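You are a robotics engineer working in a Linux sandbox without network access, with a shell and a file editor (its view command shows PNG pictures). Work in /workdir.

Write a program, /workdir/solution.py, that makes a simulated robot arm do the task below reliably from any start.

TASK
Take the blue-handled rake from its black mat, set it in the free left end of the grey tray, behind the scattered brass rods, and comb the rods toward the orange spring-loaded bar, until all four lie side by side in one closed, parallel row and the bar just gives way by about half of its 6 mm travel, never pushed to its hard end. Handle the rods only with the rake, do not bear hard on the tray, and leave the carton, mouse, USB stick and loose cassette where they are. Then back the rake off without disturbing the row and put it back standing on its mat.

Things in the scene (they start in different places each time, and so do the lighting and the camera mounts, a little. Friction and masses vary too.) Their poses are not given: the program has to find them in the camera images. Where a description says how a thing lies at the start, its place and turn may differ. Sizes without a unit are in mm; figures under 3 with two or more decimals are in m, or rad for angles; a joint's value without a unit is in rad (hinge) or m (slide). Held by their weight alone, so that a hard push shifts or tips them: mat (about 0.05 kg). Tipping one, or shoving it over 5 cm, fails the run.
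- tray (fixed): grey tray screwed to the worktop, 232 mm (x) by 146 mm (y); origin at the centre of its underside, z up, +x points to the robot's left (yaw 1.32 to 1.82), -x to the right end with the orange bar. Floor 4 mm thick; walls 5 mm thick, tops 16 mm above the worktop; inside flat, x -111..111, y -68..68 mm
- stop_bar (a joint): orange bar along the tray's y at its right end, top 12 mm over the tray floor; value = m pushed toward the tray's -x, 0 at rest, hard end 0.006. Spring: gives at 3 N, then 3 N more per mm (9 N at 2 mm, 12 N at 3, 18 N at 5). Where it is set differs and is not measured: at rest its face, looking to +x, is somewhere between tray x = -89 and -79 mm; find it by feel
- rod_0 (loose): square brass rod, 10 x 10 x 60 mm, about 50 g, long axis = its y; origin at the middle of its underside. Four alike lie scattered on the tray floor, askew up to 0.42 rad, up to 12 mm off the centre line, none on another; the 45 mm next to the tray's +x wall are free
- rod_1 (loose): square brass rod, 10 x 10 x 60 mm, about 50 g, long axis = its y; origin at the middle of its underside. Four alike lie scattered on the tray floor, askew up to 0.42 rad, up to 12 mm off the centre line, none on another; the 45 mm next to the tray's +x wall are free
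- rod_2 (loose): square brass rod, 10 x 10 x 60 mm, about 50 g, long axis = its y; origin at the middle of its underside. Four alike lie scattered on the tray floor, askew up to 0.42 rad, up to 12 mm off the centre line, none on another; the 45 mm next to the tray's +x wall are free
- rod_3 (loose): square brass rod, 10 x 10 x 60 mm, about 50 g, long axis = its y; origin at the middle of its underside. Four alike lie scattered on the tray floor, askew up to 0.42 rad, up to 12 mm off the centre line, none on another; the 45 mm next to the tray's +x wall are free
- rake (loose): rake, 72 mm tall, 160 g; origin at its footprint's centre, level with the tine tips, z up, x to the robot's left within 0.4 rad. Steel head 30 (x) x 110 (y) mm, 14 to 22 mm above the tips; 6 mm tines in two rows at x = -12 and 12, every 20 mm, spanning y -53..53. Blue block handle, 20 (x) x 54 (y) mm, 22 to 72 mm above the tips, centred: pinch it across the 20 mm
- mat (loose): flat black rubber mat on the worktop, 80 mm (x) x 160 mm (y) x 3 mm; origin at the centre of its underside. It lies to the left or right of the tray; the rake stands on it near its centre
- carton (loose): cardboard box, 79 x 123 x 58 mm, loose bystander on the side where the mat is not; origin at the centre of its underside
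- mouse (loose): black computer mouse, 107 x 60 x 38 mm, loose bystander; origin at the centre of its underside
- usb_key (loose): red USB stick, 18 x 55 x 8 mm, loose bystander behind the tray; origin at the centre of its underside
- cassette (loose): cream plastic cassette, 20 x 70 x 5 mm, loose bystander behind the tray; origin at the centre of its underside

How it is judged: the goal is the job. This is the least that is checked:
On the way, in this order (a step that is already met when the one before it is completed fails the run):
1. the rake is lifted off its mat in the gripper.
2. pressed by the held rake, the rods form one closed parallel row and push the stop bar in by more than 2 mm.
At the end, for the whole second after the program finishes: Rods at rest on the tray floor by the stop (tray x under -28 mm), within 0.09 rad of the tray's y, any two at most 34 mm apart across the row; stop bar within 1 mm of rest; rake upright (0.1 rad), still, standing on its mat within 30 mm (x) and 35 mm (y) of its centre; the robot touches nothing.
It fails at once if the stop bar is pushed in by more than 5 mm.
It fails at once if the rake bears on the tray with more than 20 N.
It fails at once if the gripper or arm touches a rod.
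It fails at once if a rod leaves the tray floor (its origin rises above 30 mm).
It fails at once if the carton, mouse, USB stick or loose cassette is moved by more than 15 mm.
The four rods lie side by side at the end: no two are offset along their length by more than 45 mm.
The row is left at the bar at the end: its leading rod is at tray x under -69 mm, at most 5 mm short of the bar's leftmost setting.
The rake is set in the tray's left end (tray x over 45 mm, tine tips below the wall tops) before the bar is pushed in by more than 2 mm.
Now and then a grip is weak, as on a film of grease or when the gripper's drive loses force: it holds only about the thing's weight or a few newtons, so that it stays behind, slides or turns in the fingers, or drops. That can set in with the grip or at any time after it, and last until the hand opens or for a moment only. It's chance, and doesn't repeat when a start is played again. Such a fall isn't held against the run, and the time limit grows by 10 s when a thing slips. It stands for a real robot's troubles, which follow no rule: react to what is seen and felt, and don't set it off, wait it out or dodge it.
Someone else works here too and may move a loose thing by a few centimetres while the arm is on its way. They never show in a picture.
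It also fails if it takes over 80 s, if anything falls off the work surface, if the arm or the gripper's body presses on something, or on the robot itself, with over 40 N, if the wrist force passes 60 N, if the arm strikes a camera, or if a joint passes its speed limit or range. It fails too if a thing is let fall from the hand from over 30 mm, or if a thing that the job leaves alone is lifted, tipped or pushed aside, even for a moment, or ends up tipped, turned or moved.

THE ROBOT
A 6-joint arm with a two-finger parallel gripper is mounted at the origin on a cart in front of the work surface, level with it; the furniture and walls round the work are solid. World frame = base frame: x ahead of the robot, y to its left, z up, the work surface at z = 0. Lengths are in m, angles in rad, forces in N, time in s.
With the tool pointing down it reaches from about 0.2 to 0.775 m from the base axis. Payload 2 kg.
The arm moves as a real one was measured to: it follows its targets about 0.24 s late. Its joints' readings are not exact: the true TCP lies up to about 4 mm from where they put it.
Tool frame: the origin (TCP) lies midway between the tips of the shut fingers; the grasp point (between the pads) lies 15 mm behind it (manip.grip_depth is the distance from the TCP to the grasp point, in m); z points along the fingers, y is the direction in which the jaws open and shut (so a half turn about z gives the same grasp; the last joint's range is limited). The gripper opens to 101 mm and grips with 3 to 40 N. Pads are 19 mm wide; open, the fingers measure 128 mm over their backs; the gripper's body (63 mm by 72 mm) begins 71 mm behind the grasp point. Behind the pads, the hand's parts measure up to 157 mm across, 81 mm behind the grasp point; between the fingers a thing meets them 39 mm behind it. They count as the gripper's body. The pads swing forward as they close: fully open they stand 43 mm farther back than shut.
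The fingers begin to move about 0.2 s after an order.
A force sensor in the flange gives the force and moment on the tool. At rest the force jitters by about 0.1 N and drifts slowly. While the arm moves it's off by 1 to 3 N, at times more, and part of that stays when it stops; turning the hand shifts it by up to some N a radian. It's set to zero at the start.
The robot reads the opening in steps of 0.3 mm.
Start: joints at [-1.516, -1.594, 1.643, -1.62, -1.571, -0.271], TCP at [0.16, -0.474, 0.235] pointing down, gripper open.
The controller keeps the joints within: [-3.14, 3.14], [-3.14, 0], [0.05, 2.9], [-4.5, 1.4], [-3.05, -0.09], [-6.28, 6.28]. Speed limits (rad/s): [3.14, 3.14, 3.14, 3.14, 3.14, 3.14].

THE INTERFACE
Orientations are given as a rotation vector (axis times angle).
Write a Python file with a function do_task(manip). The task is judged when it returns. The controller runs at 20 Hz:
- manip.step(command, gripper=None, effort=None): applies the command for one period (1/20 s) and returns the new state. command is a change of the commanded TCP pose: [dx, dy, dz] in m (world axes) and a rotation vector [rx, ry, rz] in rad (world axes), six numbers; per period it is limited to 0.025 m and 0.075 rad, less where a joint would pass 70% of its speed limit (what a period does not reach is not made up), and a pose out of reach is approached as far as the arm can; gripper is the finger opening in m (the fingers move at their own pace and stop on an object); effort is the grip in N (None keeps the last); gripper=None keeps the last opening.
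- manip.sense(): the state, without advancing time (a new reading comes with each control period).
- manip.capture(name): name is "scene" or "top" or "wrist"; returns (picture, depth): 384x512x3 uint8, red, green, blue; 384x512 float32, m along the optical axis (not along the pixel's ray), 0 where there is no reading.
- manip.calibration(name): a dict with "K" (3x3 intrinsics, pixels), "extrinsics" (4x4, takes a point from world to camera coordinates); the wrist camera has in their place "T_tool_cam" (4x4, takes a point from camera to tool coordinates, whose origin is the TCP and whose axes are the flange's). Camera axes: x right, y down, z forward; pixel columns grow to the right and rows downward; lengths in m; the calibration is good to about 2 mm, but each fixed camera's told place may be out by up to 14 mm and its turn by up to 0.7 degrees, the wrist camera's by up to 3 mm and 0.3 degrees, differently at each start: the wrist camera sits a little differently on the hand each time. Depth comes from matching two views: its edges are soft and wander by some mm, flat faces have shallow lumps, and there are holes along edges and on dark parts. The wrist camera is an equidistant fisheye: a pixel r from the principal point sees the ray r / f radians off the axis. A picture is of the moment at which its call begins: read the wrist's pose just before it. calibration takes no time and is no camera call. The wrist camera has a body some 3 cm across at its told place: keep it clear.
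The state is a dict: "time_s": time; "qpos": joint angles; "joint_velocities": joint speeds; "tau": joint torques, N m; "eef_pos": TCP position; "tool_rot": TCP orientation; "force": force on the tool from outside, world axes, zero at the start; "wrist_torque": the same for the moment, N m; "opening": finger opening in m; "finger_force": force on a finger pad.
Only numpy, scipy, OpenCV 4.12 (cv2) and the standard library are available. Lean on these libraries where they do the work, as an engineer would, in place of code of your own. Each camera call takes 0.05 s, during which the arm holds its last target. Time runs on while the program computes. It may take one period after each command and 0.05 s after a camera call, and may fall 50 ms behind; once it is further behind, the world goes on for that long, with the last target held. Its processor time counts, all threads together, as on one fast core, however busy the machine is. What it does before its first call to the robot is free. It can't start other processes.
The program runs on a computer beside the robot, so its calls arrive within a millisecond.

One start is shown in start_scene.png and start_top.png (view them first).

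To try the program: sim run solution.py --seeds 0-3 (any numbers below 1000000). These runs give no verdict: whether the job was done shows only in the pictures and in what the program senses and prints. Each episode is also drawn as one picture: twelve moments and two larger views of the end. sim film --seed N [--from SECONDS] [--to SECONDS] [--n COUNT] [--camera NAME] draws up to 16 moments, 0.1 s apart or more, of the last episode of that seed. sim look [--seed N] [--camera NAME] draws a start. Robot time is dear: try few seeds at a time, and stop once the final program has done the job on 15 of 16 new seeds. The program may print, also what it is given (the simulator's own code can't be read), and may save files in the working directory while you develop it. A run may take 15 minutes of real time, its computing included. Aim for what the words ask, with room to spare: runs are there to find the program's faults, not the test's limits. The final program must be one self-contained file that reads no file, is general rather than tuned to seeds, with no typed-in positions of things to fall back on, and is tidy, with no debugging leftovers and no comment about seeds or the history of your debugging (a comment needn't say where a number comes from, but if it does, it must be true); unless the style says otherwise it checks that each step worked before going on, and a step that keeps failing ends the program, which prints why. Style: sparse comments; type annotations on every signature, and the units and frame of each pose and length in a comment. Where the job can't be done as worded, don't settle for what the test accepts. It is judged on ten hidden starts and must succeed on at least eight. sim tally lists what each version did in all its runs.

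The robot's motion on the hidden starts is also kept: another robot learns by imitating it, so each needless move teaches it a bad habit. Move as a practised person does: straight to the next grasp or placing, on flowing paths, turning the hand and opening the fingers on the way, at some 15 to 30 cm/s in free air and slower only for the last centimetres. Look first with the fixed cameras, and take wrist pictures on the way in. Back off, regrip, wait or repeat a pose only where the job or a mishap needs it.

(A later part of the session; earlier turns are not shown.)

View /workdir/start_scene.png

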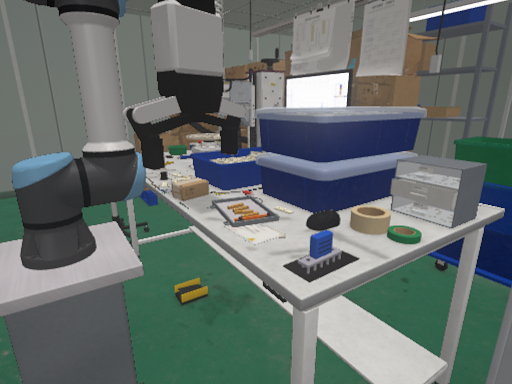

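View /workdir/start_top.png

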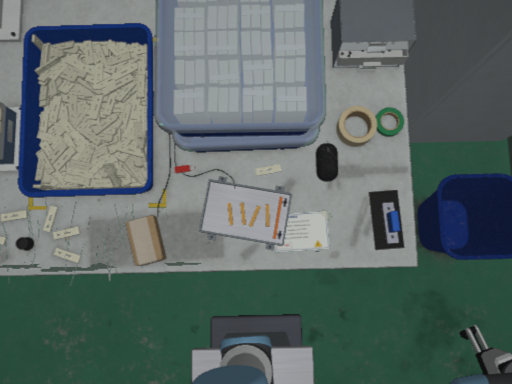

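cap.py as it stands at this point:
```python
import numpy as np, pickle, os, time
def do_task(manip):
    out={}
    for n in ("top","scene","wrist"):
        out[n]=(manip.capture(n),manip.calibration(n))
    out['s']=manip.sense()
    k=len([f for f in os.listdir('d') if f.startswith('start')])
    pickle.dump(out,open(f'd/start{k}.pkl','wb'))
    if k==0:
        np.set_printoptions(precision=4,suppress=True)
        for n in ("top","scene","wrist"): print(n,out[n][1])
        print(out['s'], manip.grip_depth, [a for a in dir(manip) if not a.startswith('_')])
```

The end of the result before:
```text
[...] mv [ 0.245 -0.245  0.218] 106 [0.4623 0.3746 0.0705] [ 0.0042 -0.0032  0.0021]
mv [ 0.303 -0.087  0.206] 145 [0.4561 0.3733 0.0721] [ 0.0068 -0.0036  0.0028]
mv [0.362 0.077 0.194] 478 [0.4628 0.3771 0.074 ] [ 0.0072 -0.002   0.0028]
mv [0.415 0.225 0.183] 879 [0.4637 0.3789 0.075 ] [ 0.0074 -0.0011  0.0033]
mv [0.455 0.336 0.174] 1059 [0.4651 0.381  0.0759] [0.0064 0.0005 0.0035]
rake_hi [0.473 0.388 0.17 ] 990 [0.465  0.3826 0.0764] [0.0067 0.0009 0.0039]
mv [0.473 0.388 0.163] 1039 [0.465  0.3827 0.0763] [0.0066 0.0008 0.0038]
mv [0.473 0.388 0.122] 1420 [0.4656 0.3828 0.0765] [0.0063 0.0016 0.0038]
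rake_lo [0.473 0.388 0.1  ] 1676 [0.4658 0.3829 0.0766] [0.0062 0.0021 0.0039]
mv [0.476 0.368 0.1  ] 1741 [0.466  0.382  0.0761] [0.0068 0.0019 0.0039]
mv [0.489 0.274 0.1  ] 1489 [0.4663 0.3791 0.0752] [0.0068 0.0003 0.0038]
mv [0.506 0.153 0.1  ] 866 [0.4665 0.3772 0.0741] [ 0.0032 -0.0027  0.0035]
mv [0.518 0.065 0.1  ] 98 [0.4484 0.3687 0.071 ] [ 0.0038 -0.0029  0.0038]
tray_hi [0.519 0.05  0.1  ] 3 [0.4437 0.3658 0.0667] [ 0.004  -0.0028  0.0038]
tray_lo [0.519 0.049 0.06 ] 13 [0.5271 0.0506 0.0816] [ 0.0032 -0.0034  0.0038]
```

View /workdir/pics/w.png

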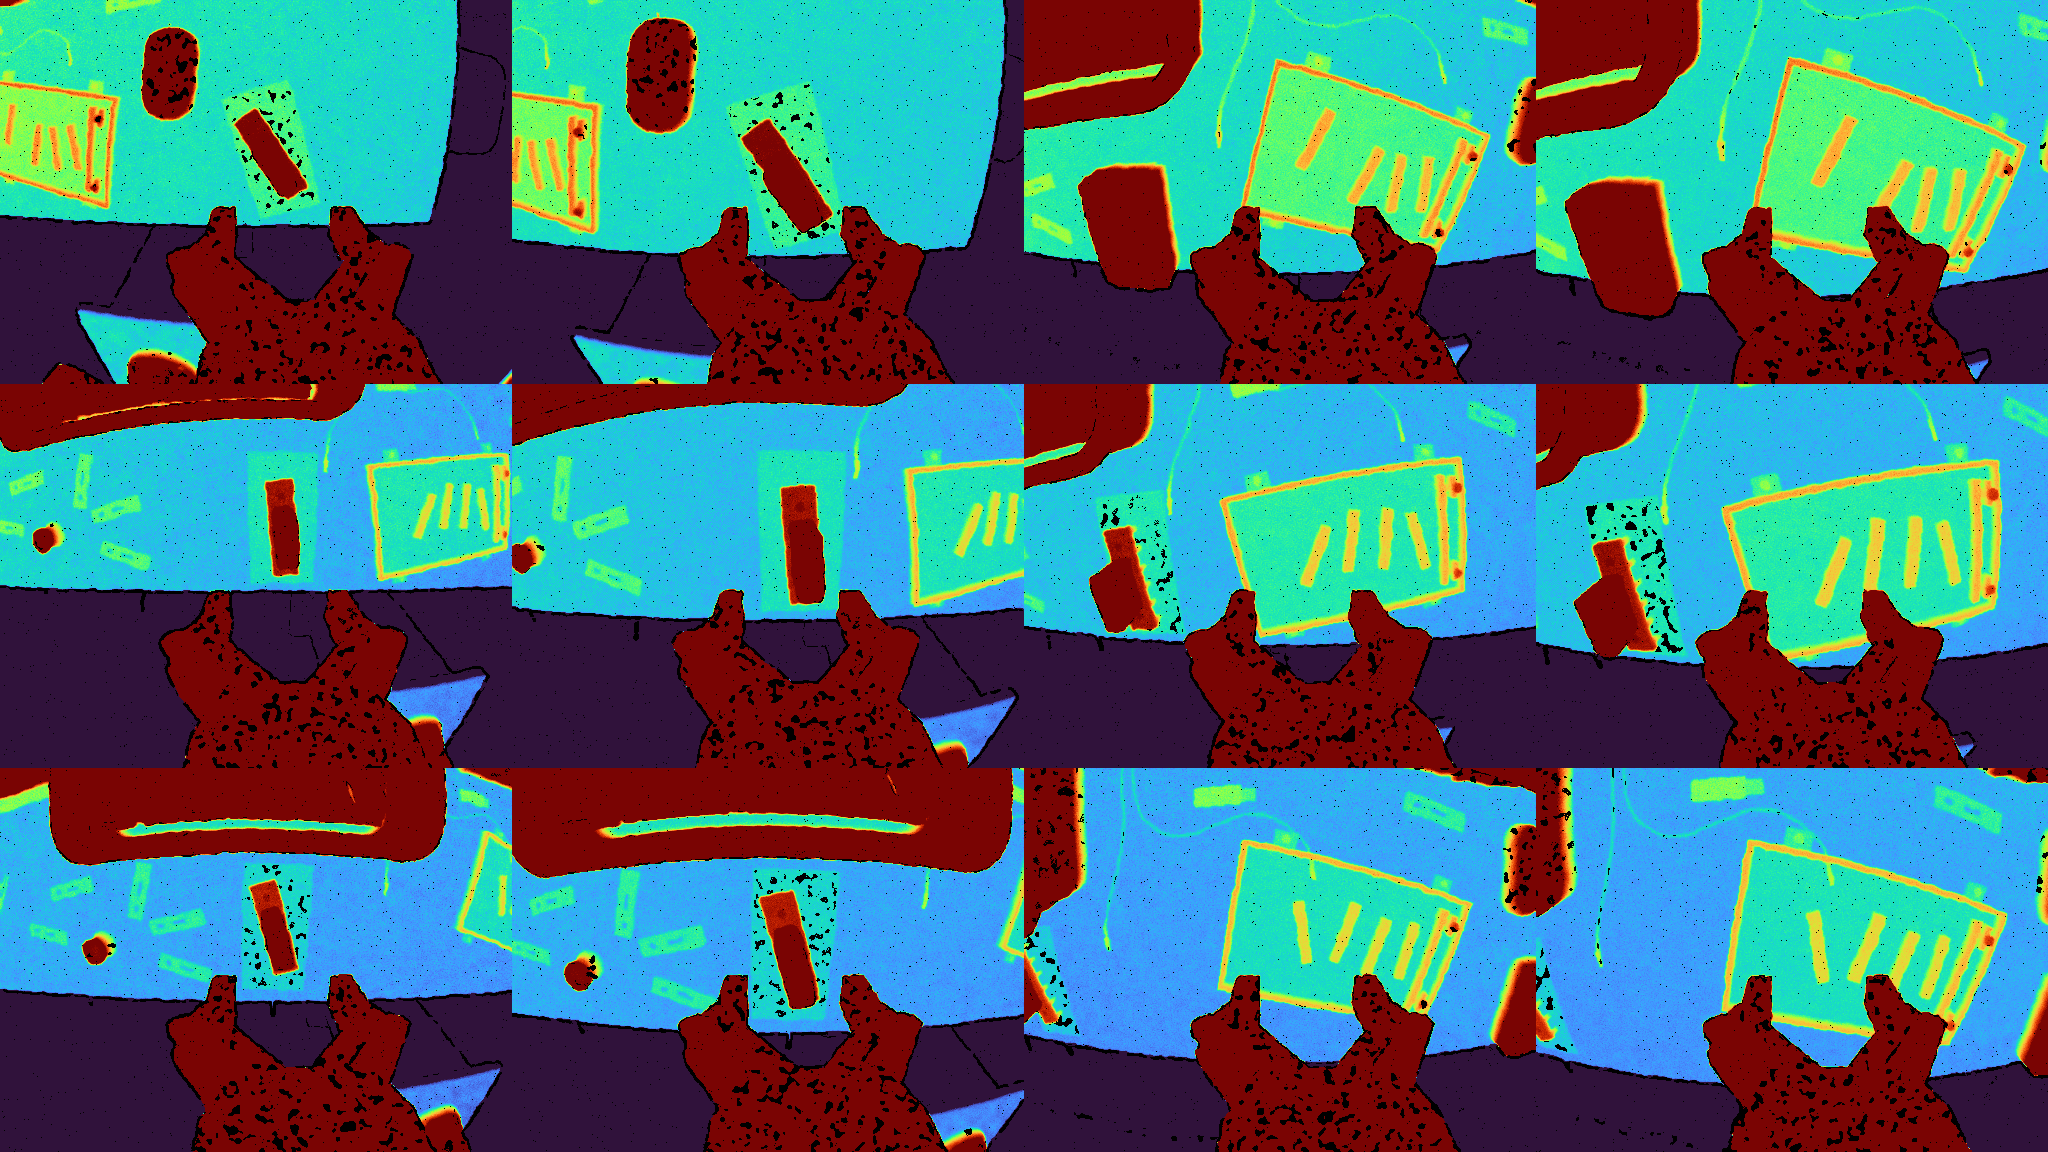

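```bash
cd /workdir; cat > v5.py <<'E'
import pickle,numpy as np,cv2,glob
from scipy.spatial.transform import Rotation as R
from scipy.optimize import least_squares
from scipy.signal import lfilter
d=pickle.load(open('d/ex_0.388.pkl','rb'))
t=np.array([s['time_s'] for p,y,s in d['log']]);c=np.array([p for p,y,s in d['log']]);a=np.array([s['eef_pos'] for p,y,s in d['log']])
tt=np.arange(0,t[-1]+.01,.002)
def sim(x):
    i=np.clip(np.searchsorted(t-.05,tt,side='right')-1,0,None); u=c[i]-c[0]
    for tau in x[1:]:
        k=np.exp(-.002/tau); u=lfilter([1-k],[1,-k],u,axis=0)
    return (np.stack([np.interp(t-x[0],tt,u[:,j]) for j in range(3)],1)+c[0]-a).ravel()
for x0 in ([.1,.1],[.05,.1,.05]):
    r=least_squares(sim,x0);print(r.x,np.abs(r.fun).max())
o=[]
for f in sorted(glob.glob('d/ex_*')):
    d=pickle.load(open(f,'rb')); K=d['cal']['K']
    v,u=np.indices((384,512)); a=(u-K[0,2])/K[0,0]; b=(v-K[1,2])/K[1,1]; r=np.hypot(a,b)+1e-9
    ray=np.stack([a*np.tan(r)/r,b*np.tan(r)/r,0*a+1],-1)
    tag,s,(im,de)=d['caps'][-1]
    h=cv2.cvtColor(im,cv2.COLOR_RGB2HSV)
    m=(h[...,1]>90)&(h[...,0]<30)&(h[...,2]>60); m[:,:240]=0
    print(np.bincount(h[...,0][m]), np.percentile(h[...,1][m],[10,50,90]))
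    m=(h[...,1]>90)&(h[...,0]>95)&(h[...,0]<125); print(np.bincount(h[...,0][m])[95:])
    o.append(cv2.resize(im[40:290,200:512,::-1],None,fx=2,fy=2,interpolation=cv2.INTER_CUBIC))
cv2.imwrite('pics/w.png',np.hstack(o))
E
python3 v5.py
```

View /workdir/pics/w.png

```text
[0.11678144 0.14307943] 0.0025032747035496072
[0.07147103 0.13030025 0.05867147] 0.002501804400470542
[   0    0    0    0    0    1    7   19   62   49   67   97  445  561
   43    0    0    3   32  244 1933 1078   11    1] [139. 158. 227.]
[   0  107    3  206   39  289   19  152   41    3  530    1   71  206
  136 1464 3670 3381 1537  630  265  115   18    1    0 1360    0    0
    5   49]
[   0    0    0    0    0    0    1   16   95  377  756  147    0    1
   12  163 1597 1508    3] [112. 142. 183.]
[   0   67    3   86   30  101   12   82   36    1  220    2   58  392
 1760 1647 2148 1744 1214  739  398  123   27    3    3  364    0    0
    5   29]
[   0    0    0    1    0    3    8   34   55   54   62   89  633  334
  186  298  552  389  649 2610   88   19   23   12] [101. 165. 226.]
[   0  102    5  178   21  273   18  108   28    0  469    9   72  200
  213  678  562  594 1132  909  740  603  375  263  172 1557   23   21
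   18   33]
```

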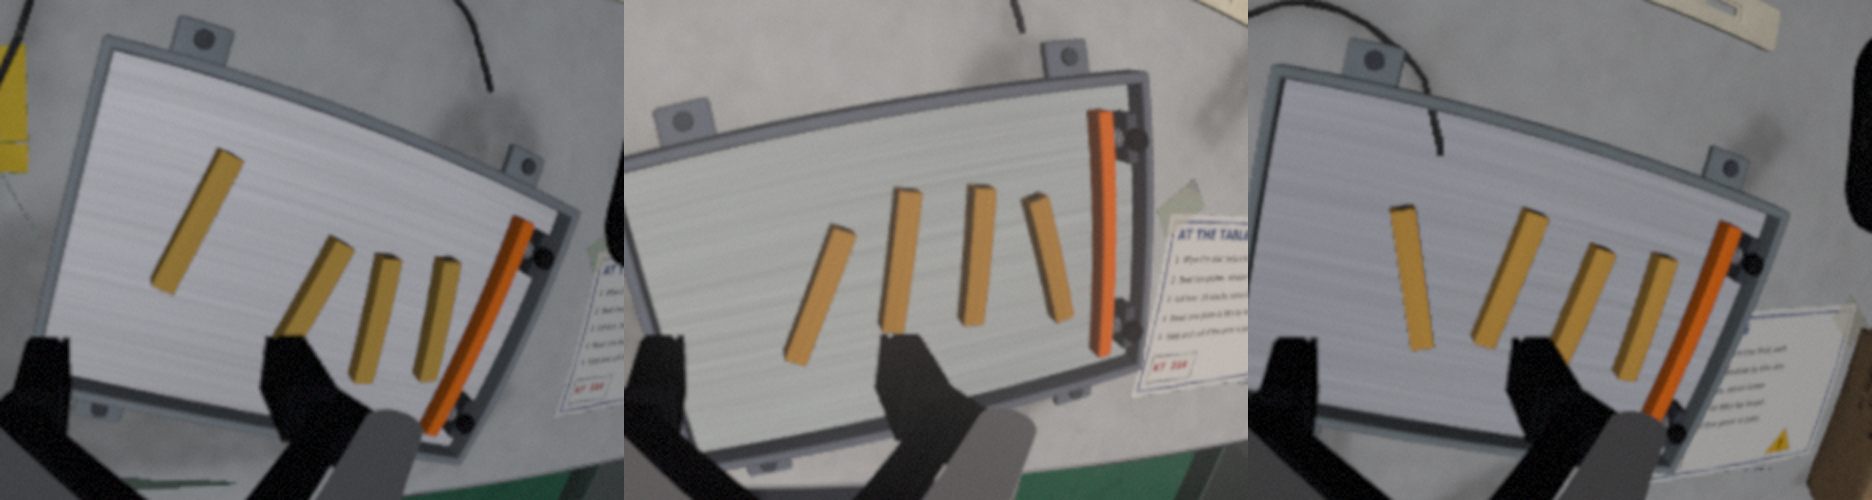

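```bash
cd /workdir; cat > p1.py <<'E'
"""Comb four brass rods against a spring-loaded bar with a rake, then put the rake back.

Lengths are in m, angles in rad, forces in N and times in s. A pose is a 4x4 matrix that takes
points from a thing's own frame to the world frame, unless its comment names another frame.
"""
from __future__ import annotations

from collections.abc import Callable
from typing import Any

import cv2
import numpy as np
from scipy import ndimage
from scipy.optimize import least_squares
from scipy.spatial.transform import Rotation

Array = np.ndarray

# Tray frame, m.
WALL_LINE = np.array([0.1135, 0.0705])  # x and y of the walls' centre lines
WALL_INSIDE = np.array([0.111, 0.068])
WALL_TOP = 0.016
FLOOR = 0.004
BAR_FACE_RANGE = (-0.089, -0.079)  # x of the bar's face at rest
ROD = 0.010  # a rod's width and height
ROW = 4 * ROD

# Rake frame, m; boxes are (centre, half size).
HANDLE = (np.array([0.0, 0.0, 0.047]), np.array([0.010, 0.027, 0.025]))
HEAD = (np.array([0.0, 0.0, 0.018]), np.array([0.015, 0.055, 0.004]))
RAKE_TOP = 0.072
RAKE_HALF_WIDTH = 0.015
TINES = np.array([[x, y, 0.0] for x in (-0.012, 0.012) for y in (-0.05, 0.05)])  # the corner tips

# Mat frame, m.
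MAT_HALF = np.array([0.040, 0.080])
MAT_TOP = 0.003


def pose(position: Any = (0.0, 0.0, 0.0), rotvec: Any = (0.0, 0.0, 0.0)) -> Array:
    """Pose from a position (m) and a rotation vector (rad), both in the parent frame."""
    result = np.eye(4)
    result[:3, :3] = cv2.Rodrigues(np.asarray(rotvec, float))[0]
    result[:3, 3] = position
    return result


def flat_pose(x: float, y: float, z: float, yaw: float) -> Array:
    """Upright pose at x, y, z (m), turned by yaw (rad), in the parent frame."""
    return pose((x, y, z), (0.0, 0.0, yaw))


def yaw_of(frame: Array) -> float:
    """Heading of a pose's x axis (rad)."""
    return float(np.arctan2(frame[1, 0], frame[0, 0]))


def tilt_of(frame: Array) -> float:
    """Angle between a pose's z axis and the vertical (rad)."""
    return float(np.arccos(np.clip(frame[2, 2], -1.0, 1.0)))


def turn_between(start: Array, end: Array) -> Array:
    """Rotation vector (rad, world) that turns one pose into the other."""
    return Rotation.from_matrix(end[:3, :3] @ start[:3, :3].T).as_rotvec()


def from_frame(frame: Array, points: Array) -> Array:
    """Points (m) of a frame, in its parent frame."""
    return points @ frame[:3, :3].T + frame[:3, 3]


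def to_frame(frame: Array, points: Array) -> Array:
    """Points (m) of the parent frame, in a frame."""
    return (points - frame[:3, 3]) @ frame[:3, :3]


def box_distance(points: Array, centre: Array, half: Array) -> Array:
    """Signed distance (m) from points to a box or rectangle given in their frame."""
    excess = np.abs(points - centre) - half
    return np.linalg.norm(np.maximum(excess, 0.0), axis=-1) + np.minimum(excess.max(axis=-1), 0.0)


def thin(points: Array, count: int) -> Array:
    """At most count of the rows, evenly drawn."""
    return points[np.linspace(0, len(points) - 1, min(count, len(points))).astype(int)]


def clusters(points: Array, cell: float) -> list[Array]:
    """Groups of points (m) that touch when seen from above on a grid of the cell size (m)."""
    if not len(points):
        return []
    index = tuple(((points[:, :2] - points[:, :2].min(axis=0)) / cell).astype(int).T)
    grid = np.zeros((index[0].max() + 1, index[1].max() + 1), bool)
    grid[index] = True
    labels = ndimage.label(grid, np.ones((3, 3)))[0][index]
    return [points[labels == label] for label in np.flatnonzero(np.bincount(labels) >= 20)]


class Camera:
    """One camera's rays, and the means to take a view with it."""

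    def __init__(self, manip: Any, name: str) -> None:
        self.manip, self.name = manip, name
        self.calibration = manip.calibration(name)
        self.stride = 2 if name == "wrist" else 1
        k = self.calibration["K"]
        rows, columns = np.mgrid[0:384:self.stride, 0:512:self.stride]
        x, y = (columns - k[0, 2]) / k[0, 0], (rows - k[1, 2]) / k[1, 1]
        if name == "wrist":
            angle = np.hypot(x, y) + 1e-9
            x, y = x * np.tan(angle) / angle, y * np.tan(angle) / angle
        self.rays = np.stack([x, y, np.ones_like(x)], axis=-1).reshape(-1, 3)

    def look(self) -> View:
        state = self.manip.sense()
        tool = pose(state["eef_pos"], state["tool_rot"])
        picture, depth = self.manip.capture(self.name)
        if self.name == "wrist":
            camera = tool @ self.calibration["T_tool_cam"]
        else:
            camera = np.linalg.inv(self.calibration["extrinsics"])
        depth = depth[::self.stride, ::self.stride].reshape(-1)
        colours = picture[::self.stride, ::self.stride].reshape(-1, 3)
        points = from_frame(camera, self.rays * depth[:, None])
        keep = np.flatnonzero((depth > 0) & (np.abs(points[:, 2] - 0.08) < 0.12))
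        return View(points[keep], colours[keep], tool)


class View:
    """The points of one picture (m, world), their heights over the worktop (m) and their colours.

    The worktop is fitted anew in each view, so heights do not depend on the calibration's errors.
    """

    def __init__(self, points: Array, colours: Array, tool: Array) -> None:
        self.points, self.tool = points, tool  # tool: the TCP's pose when the picture was taken
        low = thin(np.flatnonzero(points[:, 2] < 0.025), 3000)
        design, z = np.c_[points[low, :2], np.ones(len(low))], points[low, 2]
        self.plane = np.array([0.0, 0.0, np.percentile(z, 35)])
        for band in (0.005, 0.003, 0.002, 0.0015):
            flat = np.abs(design @ self.plane - z) < band
            self.plane = np.linalg.lstsq(design[flat], z[flat], rcond=None)[0]
        self.height = points[:, 2] - self.worktop(points)

        gain = 150.0 / np.median(colours[low[flat]], axis=0)
        balanced = cv2.transform(colours[None], np.diag(gain))
        hue, saturation, value = cv2.cvtColor(balanced, cv2.COLOR_RGB2HSV)[0].T
        warm = (hue < 27) & (saturation > 90) & (value > 70)
        self.orange = warm & (hue < 16)
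        self.brass = warm & (hue >= 16)
        self.blue = (hue > 98) & (hue < 122) & (saturation > 120) & (value > 45)
        self.dark = (value < 80) & ~self.blue
        self.grey = (saturation < 70) & (value > 60)

    def worktop(self, point: Array) -> Any:
        """World z (m) of the worktop under world points."""
        return point[..., :2] @ self.plane[:2] + self.plane[2]


def match_outline(points: Array, evidence: Array, weight: Callable[[Array], Array], half: Array,
                  around: Array, reach: float, yaws: Array) -> tuple[Array, float]:
    """Best upright pose of a rectangle (half size, m) within reach (m) of a world point, and its score.

    weight maps the distance from the outline (m) to the evidence expected there; 1 is a full score.
    """
    cell = 0.004
    size = np.ceil((half + 0.016) / cell).astype(int)
    grid = np.stack(np.mgrid[-size[0]:size[0] + 1, -size[1]:size[1] + 1], axis=-1) * cell
    template = weight(box_distance(grid, 0.0, half)).astype(np.float32)
    template /= template[template > 0].sum()

    slack = int(reach / cell)
    middle = int(np.linalg.norm(size + slack))
    side = 2 * middle + 1
    index = np.rint((points[:, :2] - around[:2]) / cell).astype(int) + middle
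    inside = ((index >= 0) & (index < side)).all(axis=1)
    index = index[inside] @ (side, 1)
    raster = np.bincount(index, evidence[inside], side**2) / np.maximum(np.bincount(index, None, side**2), 1)
    raster = raster.reshape(side, side).astype(np.float32)

    best = (np.eye(4), -np.inf)
    for yaw in yaws:
        frame = flat_pose(around[0], around[1], 0.0, yaw)
        turn = frame[:2, :2]
        warp = np.c_[turn[::-1, ::-1], (middle - turn @ (size + slack))[::-1]]
        window = cv2.warpAffine(raster, warp, tuple(2 * (size + slack)[::-1] + 1),
                                flags=cv2.INTER_LINEAR | cv2.WARP_INVERSE_MAP)
        _, score, _, (column, row) = cv2.minMaxLoc(cv2.matchTemplate(window, template, cv2.TM_CCORR))
        if score > best[1]:
            best = (frame @ pose(((row - slack) * cell, (column - slack) * cell, 0.0)), score)
    return best


def search_tray(view: View) -> Array | None:
    """Rough pose of the tray: the ring of its walls, round the rods and the bar."""
    contents = view.points[(view.brass | view.orange) & (np.abs(view.height - 0.012) < 0.008)]
    low = view.height < 0.03
    evidence = np.clip(view.height[low], 0.0, WALL_TOP) / WALL_TOP
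    found = [match_outline(view.points[low], evidence, lambda d: (abs(d) < 0.004) - 0.5 * (abs(d) < 0.012) * (abs(d) >= 0.004),
                           WALL_LINE, group.mean(axis=0), 0.08, np.pi / 2 + np.linspace(-0.3, 0.3, 21))
             for group in sorted(clusters(contents, 0.03), key=len)[-2:]]
    tray, score = max(found, key=lambda match: match[1], default=(None, 0.0))
    print('tray score',[round(f[1],2) for f in found])
    return tray if score > 0.08 else None


def fit_tray(view: View, guess: Array) -> Array | None:
    """Pose of the tray from its wall tops in a wrist view, or None if too little of them shows."""
    tops = to_frame(guess, view.points[view.grey & (np.abs(view.height - WALL_TOP) < 0.003)])
    tops = thin(tops[np.abs(box_distance(tops[:, :2], 0.0, WALL_LINE)) < 0.035], 500)
    if len(tops) < 100:
        return None

    def placed(p: Array) -> Array:
        return to_frame(flat_pose(p[0], p[1], 0.0, p[2]), tops)[:, :2]

    def misfit(p: Array) -> Array:
        return (np.abs(placed(p)) - WALL_LINE).max(axis=1)

    p = np.zeros(3)
    for scale in (0.01, 0.002):
        p = least_squares(misfit, p, loss="cauchy", f_scale=scale, x_scale=(1, 1, 10), xtol=1e-3, max_nfev=10).x
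    on_wall = placed(p)[np.abs(misfit(p)) < 0.004]
    on_end = np.abs(on_wall[:, 1]) < WALL_INSIDE[1] - 0.005
    if len(on_wall) < 0.7 * len(tops) or on_end.sum() < 25 or (~on_end).sum() < 60:
        return None
    tray = guess @ flat_pose(p[0], p[1], 0.0, p[2])
    tray[2, 3] = view.worktop(tray[:3, 3])
    return tray


def find_mat(view: View, around: Array, yaws: Array) -> Array | None:
    """Pose of the mat within a few centimetres of a world point (m), at one of the yaws (rad)."""
    low = view.height < 0.012
    mat, score = match_outline(view.points[low], np.where(view.dark[low], 1.0, -1.0),
                               lambda d: 1.0 * (d < 0.0) - (d > 0.0) * (d < 0.012), MAT_HALF, around, 0.07, yaws)
    mat[2, 3] = view.worktop(mat[:3, 3])
    print('mat score',round(score,2))
    return mat if score > 0.6 else None


def handle_candidates(view: View) -> list[Array]:
    """The blue point groups (m, world) that are no larger than the rake's handle."""
    groups = clusters(view.points[view.blue & (view.height > 0.004) & (view.height < 0.16)], 0.005)
    return [group for group in groups if 0.035 < np.linalg.norm(np.ptp(group[:, :2], axis=0)) < 0.1]


def standing_rake(handle: Array, view: View) -> Array:
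    """Rough pose of an upright rake from the top of its handle's points (m, world)."""
    level = np.percentile(handle[:, 2], 90)
    top = handle[handle[:, 2] > level - 0.012, :2]
    across = np.linalg.eigh(np.cov(top.T))[1][:, 0]
    return flat_pose(*top.mean(axis=0), level - RAKE_TOP, np.arctan2(across[1], across[0]) % np.pi)


def fit_rake(view: View, handle: Array, guess: Array, free: tuple[int, ...]) -> tuple[Array, float]:
    """Rake pose that fits the handle's points (m, world) and the head, and the mean misfit (m).

    free picks, from shifts along and turns about the rake's x, y, z, those that may change.
    """
    handle = thin(handle, 200)
    raised = view.points[view.grey & (view.height > 0.007)]
    raised = raised[np.abs(raised - guess[:3, 3]).max(axis=1) < 0.1]
    rake = guess
    for band in (0.0, 0.008, 0.003):
        near = to_frame(rake, raised)
        head = thin(near[(box_distance(near, *HEAD) < band) & (np.abs(near[:, 1]) > 0.031)], 120 if band else 0)
        points = np.r_[to_frame(rake, handle), head] - HANDLE[0]
        centres, halves = (np.repeat([a, b], (len(handle), len(head)), axis=0) for a, b in zip(HANDLE, HEAD))

        def motion(p: Array) -> Array:
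            full = np.zeros(6)
            full[list(free)] = p
            return pose(full[:3], full[3:] * 30.0)

        def misfit(p: Array) -> Array:
            return np.r_[box_distance(to_frame(motion(p), points) + HANDLE[0], centres, halves), 0.1 * p]

        fit = least_squares(misfit, np.zeros(len(free)), loss="soft_l1", f_scale=0.001, x_scale=0.01,
                            ftol=1e-2, max_nfev=10)
        rake = rake @ pose(HANDLE[0]) @ motion(fit.x) @ pose(-HANDLE[0])
    return rake, float(np.abs(fit.fun).mean())
E
cat > t1.py <<'E'
import pickle,glob,time,numpy as np
from p1 import *
np.set_printoptions(precision=4,suppress=True,linewidth=200)
class M:
    def __init__(s,cal,st,cap): s.cal,s.st,s.cap=cal,st,cap
    def calibration(s,n): return s.cal
    def sense(s): return s.st
    def capture(s,n): return s.cap
def f(T): return None if T is None else np.r_[T[:3,3],yaw_of(T),tilt_of(T)]
def top(cap,cal,st):
    t=time.time();v=Camera(M(cal,st,cap),'top').look();t1=time.time()
    tr=search_tray(v);t2=time.time()
    hs=handle_candidates(v); print([ (len(h),h.mean(0)) for h in hs])
    h=hs[0]; rk=standing_rake(h,v); mat=find_mat(v,rk[:3,3],np.pi/2+np.linspace(-.6,.6,13))
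    print(f(tr),f(rk),f(mat),round(t1-t,3),round(t2-t1,3),round(time.time()-t2,3)); return tr,rk,mat
for k in range(8):
    d=pickle.load(open(f'd/start{k}.pkl','rb')); top(*d['top'],d['s'])
for fn in sorted(glob.glob('d/ex_*')):
    d=pickle.load(open(fn,'rb')); print(fn); tr,rk,mat=top(*d['top'],d['caps'][0][1])
    for tag,s,cap in d['caps']:
        c=Camera(M(d['cal'],s,cap),'wrist');t=time.time();v=c.look();t1=time.time()
        a=fit_tray(v,tr);t2=time.time()
        hs=[h for h in handle_candidates(v) if np.linalg.norm(h.mean(0)[:2]-rk[:2,3])<.08]
        r=None;e=0
        if hs: r,e=fit_rake(v,hs[0],standing_rake(hs[0],v),(0,1,2,5))
        t3=time.time()
        m=find_mat(v,rk[:3,3],yaw_of(mat)+np.linspace(-.2,.2,9))
        print(tag,s['eef_pos'],f(a),f(r),round(e*1e3,2),round(r[2,3]-v.worktop(r[:3,3]),4) if hs else '',f(m),np.diff([t,t1,t2,t3,time.time()]).round(3))
E
OMP_NUM_THREADS=1 python3 t1.py
```

```text
tray score [0.1, 0.23]
[(210, array([0.472 , 0.3865, 0.0723]))]
mat score 0.93
[0.5239 0.0053 0.     1.3608 0.    ] [0.4726 0.3852 0.0148 1.916  0.    ] [0.4646 0.3852 0.01   1.5708 0.    ] 0.095 0.126 0.035
tray score [0.09, 0.2]
[(211, array([0.4321, 0.3139, 0.0592]))]
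mat score 1.0
[0.4603 0.089  0.     1.7808 0.    ] [ 0.4341  0.3108 -0.0005  1.7552  0.    ] [ 0.4381  0.3148 -0.0041  1.5708  0.    ] 0.027 0.122 0.034
tray score [0.06, 0.23]
[(191, array([0.4464, 0.2577, 0.0655]))]
mat score 1.03
[ 0.4581 -0.0239  0.      1.6008  0.    ] [0.4464 0.2552 0.0041 1.5835 0.    ] [0.4544 0.2552 0.0024 1.5708 0.    ] 0.06 0.12 0.031
tray score [0.06, 0.2]
[(185, array([ 0.4611, -0.2066,  0.0671]))]
mat score 1.0
[0.4912 0.1043 0.     1.3008 0.    ] [ 0.4577 -0.2049  0.0072  2.1596  0.    ] [ 0.4589 -0.2087  0.003   1.8708  0.    ] 0.022 0.125 0.037
tray score [0.08, 0.22]
[(197, array([ 0.415, -0.271,  0.046]))]
mat score 0.87
[0.4752 0.0093 0.     1.3308 0.    ] [ 0.4139 -0.266  -0.0103  1.7715  0.    ] [ 0.4219 -0.278  -0.0137  1.5708  0.    ] 0.021 0.149 0.031
tray score [0.09, 0.21]
[(173, array([ 0.4166, -0.2711,  0.0613]))]
mat score 0.84
[ 0.4738 -0.0098  0.      1.4508  0.    ] [ 0.4175 -0.2704  0.0013  1.4591  0.    ] [ 0.4285 -0.2767 -0.0032  1.3708  0.    ] 0.016 0.122 0.031
tray score [0.11, 0.23]
[(160, array([0.4876, 0.2047, 0.0658]))]
mat score 0.96
[ 0.5136 -0.0033  0.      1.5108  0.    ] [0.4853 0.2047 0.0029 1.2552 0.    ] [ 0.4924  0.1992 -0.0011  1.3708  0.    ] 0.019 0.123 0.033
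tray score [0.09, 0.23]
[(188, array([0.4726, 0.2215, 0.053 ]))]
mat score 0.94
[0.5083 0.0247 0.     1.4208 0.    ] [ 0.4709  0.2221 -0.0066  1.4315  0.    ] [ 0.4669  0.2301 -0.0101  1.5708  0.    ] 0.019 0.118 0.031
d/ex_-0.207.pkl
tray score [0.06, 0.2]
[(185, array([ 0.4611, -0.2066,  0.0671]))]
mat score 1.0
[0.4912 0.1043 0.     1.3008 0.    ] [ 0.4577 -0.2049  0.0072  2.1596  0.    ] [ 0.4589 -0.2087  0.003   1.8708  0.    ] 0.045 0.123 0.034
mat score 0.78
mv [ 0.1784 -0.4576  0.231 ] None [ 0.4546 -0.2124  0.0101  2.1488  0.    ] 0.78 0.0024 [ 0.4524 -0.2149  0.0077  1.8708  0.    ] [0.004 0.    0.012 0.019]
mat score 0.93
mv [ 0.2554 -0.39    0.2145] None [ 0.4551 -0.2109  0.0094  2.1676  0.    ] 0.73 0.0021 [ 0.4524 -0.2149  0.0073  1.8708  0.    ] [0.004 0.    0.012 0.019]
mat score 1.01
mv [ 0.3561 -0.3006  0.1927] [0.4863 0.0979 0.0075 1.3182 0.    ] [ 0.4558 -0.2095  0.0091  2.1691  0.    ] 0.66 0.0025 [ 0.4524 -0.2149  0.0065  1.8708  0.    ] [0.004 0.007 0.012 0.02 ]
mat score 0.99
mv [ 0.4365 -0.2281  0.1752] [0.4865 0.0988 0.0072 1.324  0.    ] [ 0.4547 -0.21    0.0084  2.1657  0.    ] 0.76 0.0024 [ 0.4524 -0.2149  0.006   1.8708  0.    ] [0.005 0.007 0.01  0.02 ]
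mat score 1.0
rake_hi [ 0.4598 -0.2068  0.17  ] [0.4868 0.0993 0.0071 1.3229 0.    ] [ 0.4553 -0.2093  0.0083  2.1619  0.    ] 0.75 0.0024 [ 0.4524 -0.2149  0.0059  1.8708  0.    ] [0.005 0.007 0.012 0.02 ]
mat score 1.0
mv [ 0.4601 -0.2069  0.1625] [0.4868 0.0993 0.007  1.3248 0.    ] [ 0.4553 -0.2095  0.0081  2.1573  0.    ] 0.84 0.0023 [ 0.4524 -0.2149  0.0057  1.8708  0.    ] [0.005 0.007 0.012 0.019]
mat score 0.97
mv [ 0.4602 -0.207   0.1223] [0.4866 0.0986 0.0067 1.3242 0.    ] [ 0.4552 -0.2096  0.0079  2.1547  0.    ] 0.8 0.0024 [ 0.4524 -0.2149  0.0054  1.8708  0.    ] [0.005 0.007 0.011 0.022]
mat score 0.98
rake_lo [ 0.4599 -0.2067  0.1001] [0.4866 0.0983 0.0067 1.3255 0.    ] [ 0.4557 -0.2099  0.008   2.1716  0.    ] 0.71 0.0025 [ 0.4524 -0.2149  0.0054  1.8708  0.    ] [0.004 0.006 0.012 0.02 ]
mat score 0.93
mv [ 0.4615 -0.1838  0.1   ] [0.4867 0.0987 0.0066 1.3221 0.    ] [ 0.4552 -0.2092  0.0079  2.1463  0.    ] 0.94 0.0026 [ 0.4562 -0.2137  0.0053  1.8708  0.    ] [0.005 0.007 0.013 0.02 ]
mat score 0.8
mv [ 0.4693 -0.078   0.1   ] [0.4865 0.0999 0.0063 1.323  0.    ] [ 0.4559 -0.2094  0.0072  2.1634  0.    ] 0.7 0.0026 [ 0.4548 -0.2098  0.0047  1.8208  0.    ] [0.005 0.007 0.013 0.021]
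mat score 0.79
mv [0.4784 0.0601 0.1001] [0.486  0.1012 0.0057 1.3234 0.    ] [ 0.4553 -0.2075  0.0066  2.1469  0.    ] 0.67 0.0028 [ 0.455  -0.2099  0.0038  1.8708  0.    ] [0.005 0.007 0.019 0.02 ]
mat score 0.12
mv [0.4838 0.1598 0.1   ] [0.4852 0.1022 0.005  1.32   0.    ] None 0.0  None [0.005 0.008 0.001 0.021]
mat score 0.09
tray_hi [0.4845 0.1776 0.1   ] [0.4853 0.1027 0.005  1.3195 0.    ] None 0.0  None [0.005 0.007 0.001 0.019]
mat score 0.11
tray_lo [0.4845 0.1777 0.0601] [0.4853 0.1024 0.0048 1.3227 0.    ] None 0.0  None [0.005 0.008 0.001 0.021]
d/ex_0.314.pkl
tray score [0.09, 0.2]
[(211, array([0.4321, 0.3139, 0.0592]))]
mat score 1.0
[0.4603 0.089  0.     1.7808 0.    ] [ 0.4341  0.3108 -0.0005  1.7552  0.    ] [ 0.4381  0.3148 -0.0041  1.5708  0.    ] 0.039 0.122 0.033
mat score 0.21
mv [ 0.1665 -0.4553  0.2335] None [0.4469 0.2969 0.0051 1.6762 0.    ] 1.53 0.0018 None [0.004 0.    0.01  0.019]
mat score 0.27
mv [ 0.1966 -0.3703  0.2269] None [0.4454 0.2969 0.0049 1.7646 0.    ] 1.04 0.0014 None [0.004 0.    0.012 0.02 ]
mat score 0.44
mv [ 0.2448 -0.2349  0.2157] [0.4733 0.0703 0.0037 1.7875 0.    ] [0.4467 0.2977 0.0055 1.6451 0.    ] 0.92 0.0019 None [0.004 0.007 0.011 0.019]
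mat score 0.7
mv [ 0.3012 -0.0754  0.2021] [0.4731 0.0714 0.0039 1.7895 0.    ] [0.4412 0.2977 0.0065 1.6956 0.    ] 0.89 0.0024 [0.4501 0.2948 0.0041 1.5708 0.    ] [0.004 0.008 0.013 0.02 ]
mat score 0.92
mv [0.3559 0.0833 0.1895] [0.473  0.0733 0.0036 1.7878 0.    ] [0.4445 0.2993 0.0068 1.6758 0.    ] 0.73 0.0026 [0.4501 0.2948 0.0043 1.5708 0.    ] [0.004 0.008 0.013 0.019]
mat score 0.99
mv [0.4013 0.217  0.1785] [0.472  0.0747 0.0031 1.7865 0.    ] [0.442  0.2994 0.0066 1.6817 0.    ] 0.69 0.0027 [0.4501 0.2988 0.0039 1.5708 0.    ] [0.004 0.009 0.011 0.02 ]
mat score 1.08
mv [0.4286 0.2986 0.1714] [0.472  0.0752 0.0026 1.7915 0.    ] [0.4419 0.3001 0.0062 1.6819 0.    ] 0.68 0.0026 [0.4501 0.2988 0.0036 1.5708 0.    ] [0.004 0.008 0.014 0.019]
mat score 1.06
rake_hi [0.4337 0.314  0.17  ] [0.4719 0.075  0.0026 1.7908 0.    ] [0.4417 0.299  0.0063 1.6858 0.    ] 0.75 0.0026 [0.4501 0.2988 0.0037 1.5708 0.    ] [0.005 0.007 0.01  0.02 ]
mat score 1.05
mv [0.434  0.3142 0.1625] [0.4716 0.0752 0.0025 1.7871 0.    ] [0.4417 0.2991 0.0061 1.6697 0.    ] 0.64 0.0026 [0.4501 0.2988 0.0036 1.5708 0.    ] [0.004 0.007 0.011 0.022]
mat score 1.06
mv [0.4341 0.3142 0.1223] [0.4718 0.0748 0.0024 1.7918 0.    ] [0.4419 0.2985 0.0062 1.681  0.    ] 0.59 0.0028 [0.4501 0.2988 0.0035 1.5708 0.    ] [0.005 0.008 0.012 0.019]
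mat score 1.02
rake_lo [0.4337 0.3141 0.1001] [0.4722 0.0752 0.0025 1.7923 0.    ] [0.4419 0.2986 0.0063 1.6822 0.    ] 0.64 0.0027 [0.4501 0.2988 0.0036 1.5708 0.    ] [0.005 0.008 0.013 0.021]
mat score 1.06
mv [0.4357 0.3033 0.1   ] [0.4719 0.0749 0.0026 1.7909 0.    ] [0.4419 0.2985 0.0062 1.676  0.    ] 0.65 0.0026 [0.4501 0.2988 0.0036 1.5708 0.    ] [0.005 0.007 0.013 0.02 ]
mat score 0.97
mv [0.4452 0.2535 0.1   ] [0.4724 0.0743 0.0029 1.7904 0.    ] [0.442  0.2997 0.0066 1.679  0.    ] 1.27 0.0028 [0.4501 0.2988 0.0037 1.5708 0.    ] [0.005 0.009 0.013 0.02 ]
mat score 0.82
mv [0.4572 0.1884 0.1   ] [0.4724 0.0742 0.0031 1.7892 0.    ] [0.4425 0.299  0.0066 1.6785 0.    ] 0.64 0.0027 [0.4501 0.2988 0.0039 1.5708 0.    ] [0.005 0.009 0.013 0.021]
mat score 0.86
mv [0.4656 0.1416 0.1   ] [0.4727 0.0735 0.0035 1.7895 0.    ] [0.4422 0.2991 0.0067 1.6807 0.    ] 0.66 0.0025 [0.4501 0.2948 0.0042 1.5708 0.    ] [0.005 0.008 0.014 0.021]
mat score 0.86
tray_hi [0.467  0.1332 0.1   ] [0.4728 0.0736 0.0034 1.7884 0.    ] [0.4421 0.2991 0.0066 1.6734 0.    ] 0.69 0.0024 [0.4501 0.2988 0.0042 1.5708 0.    ] [0.005 0.009 0.013 0.022]
mat score 0.84
tray_lo [0.467  0.1332 0.0601] [0.4726 0.0732 0.0045 1.7869 0.    ] [0.4422 0.2988 0.0067 1.6703 0.    ] 0.64 0.0017 [0.4501 0.2948 0.0049 1.5708 0.    ] [0.005 0.009 0.013 0.02 ]
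d/ex_0.388.pkl
tray score [0.1, 0.23]
[(210, array([0.472 , 0.3865, 0.0723]))]
mat score 0.93
[0.5239 0.0053 0.     1.3608 0.    ] [0.4726 0.3852 0.0148 1.916  0.    ] [0.4646 0.3852 0.01   1.5708 0.    ] 0.028 0.121 0.034
mat score 0.16
mv [ 0.1664 -0.4564  0.2337] None [ 0.4743  0.365  -0.0184  1.867   0.    ] 1.07 -0.0167 None [0.004 0.    0.012 0.019]
mat score 0.22
mv [ 0.1962 -0.3757  0.228 ] None [ 0.4671  0.3817 -0.0001  1.927   0.    ] 1.22 0.0011 None [0.004 0.    0.013 0.019]
mat score 0.3
mv [ 0.2447 -0.2449  0.2181] [ 0.5131 -0.002   0.001   1.3594  0.    ] [0.4648 0.3815 0.0016 1.8378 0.    ] 1.19 0.0021 None [0.004 0.006 0.01  0.02 ]
mat score 0.53
mv [ 0.3032 -0.0869  0.2058] [ 0.513  -0.0018  0.0019  1.359   0.    ] [0.4587 0.3804 0.0036 1.8046 0.    ] 1.29 0.0028 None [0.004 0.008 0.011 0.019]
mat score 0.81
mv [0.3624 0.0767 0.1939] [ 0.5128 -0.0011  0.0023  1.3571  0.    ] [0.4641 0.3823 0.0046 1.8315 0.    ] 0.7 0.0028 [0.4563 0.378  0.0019 1.5208 0.    ] [0.005 0.008 0.011 0.022]
mat score 0.89
mv [0.4155 0.2255 0.183 ] [ 0.512  -0.      0.0022  1.3571  0.    ] [0.4633 0.3825 0.0051 1.8433 0.    ] 0.73 0.0029 [0.4566 0.3812 0.0022 1.5708 0.    ] [0.005 0.008 0.012 0.02 ]
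mat score 0.95
mv [0.4545 0.3358 0.1743] [ 0.5111 -0.0001  0.0022  1.3569  0.    ] [0.4613 0.3827 0.0051 1.8292 0.    ] 1.19 0.0026 [0.4566 0.3812 0.0025 1.5708 0.    ] [0.005 0.007 0.012 0.021]
mat score 1.04
rake_hi [0.4727 0.3877 0.17  ] None [0.4614 0.3819 0.0052 1.8275 0.    ] 0.63 0.0026 [0.4526 0.3812 0.0026 1.5708 0.    ] [0.005 0.007 0.012 0.02 ]
mat score 1.05
mv [0.4729 0.3879 0.1625] None [0.4608 0.3822 0.0053 1.8349 0.    ] 0.76 0.0028 [0.4526 0.3812 0.0025 1.5708 0.    ] [0.005 0.007 0.013 0.02 ]
mat score 1.06
mv [0.473  0.3879 0.1223] None [0.4617 0.3818 0.0054 1.8448 0.    ] 0.65 0.0028 [0.4526 0.3772 0.0026 1.5708 0.    ] [0.005 0.007 0.013 0.02 ]
mat score 1.03
rake_lo [0.4727 0.3878 0.1001] None [0.4618 0.3815 0.0056 1.8361 0.    ] 0.59 0.0029 [0.4526 0.3812 0.0027 1.5708 0.    ] [0.005 0.    0.016 0.019]
mat score 0.9
mv [0.4756 0.3676 0.1   ] None [0.4618 0.3822 0.0053 1.8371 0.    ] 0.64 0.0027 [0.4526 0.3772 0.0026 1.5708 0.    ] [0.005 0.007 0.013 0.019]
mat score 0.61
mv [0.4893 0.2744 0.1002] [0.5123 0.0001 0.0022 1.3611 0.    ] [0.4622 0.3819 0.0053 1.8445 0.    ] 0.59 0.0028 [0.4926 0.3772 0.0026 1.5708 0.    ] [0.005 0.007 0.015 0.023]
mat score 0.74
mv [0.5063 0.1527 0.1001] [ 0.5128 -0.0004  0.0024  1.3574  0.    ] [0.4624 0.3818 0.0049 1.8377 0.    ] 0.71 0.0028 [0.4526 0.3772 0.0021 1.5708 0.    ] [0.005 0.009 0.015 0.026]
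mat score 0.68
mv [0.5177 0.0651 0.1   ] [ 0.5135 -0.0008  0.0025  1.3562  0.    ] [0.4627 0.3819 0.0048 1.8268 0.    ] 0.79 0.0029 [0.4526 0.3772 0.0018 1.5708 0.    ] [0.006 0.009 0.013 0.02 ]
mat score 0.67
tray_hi [0.5195 0.0496 0.1   ] [ 0.5135 -0.0008  0.0025  1.3594  0.    ] [0.465  0.3825 0.0046 1.8396 0.    ] 0.78 0.0029 [0.4526 0.3772 0.0017 1.5708 0.    ] [0.005 0.007 0.013 0.02 ]
mat score 0.55
tray_lo [0.5195 0.0495 0.0601] [ 0.5135 -0.0011  0.0025  1.3575  0.    ] None 0.0  None [0.006 0.007 0.    0.02 ]
```

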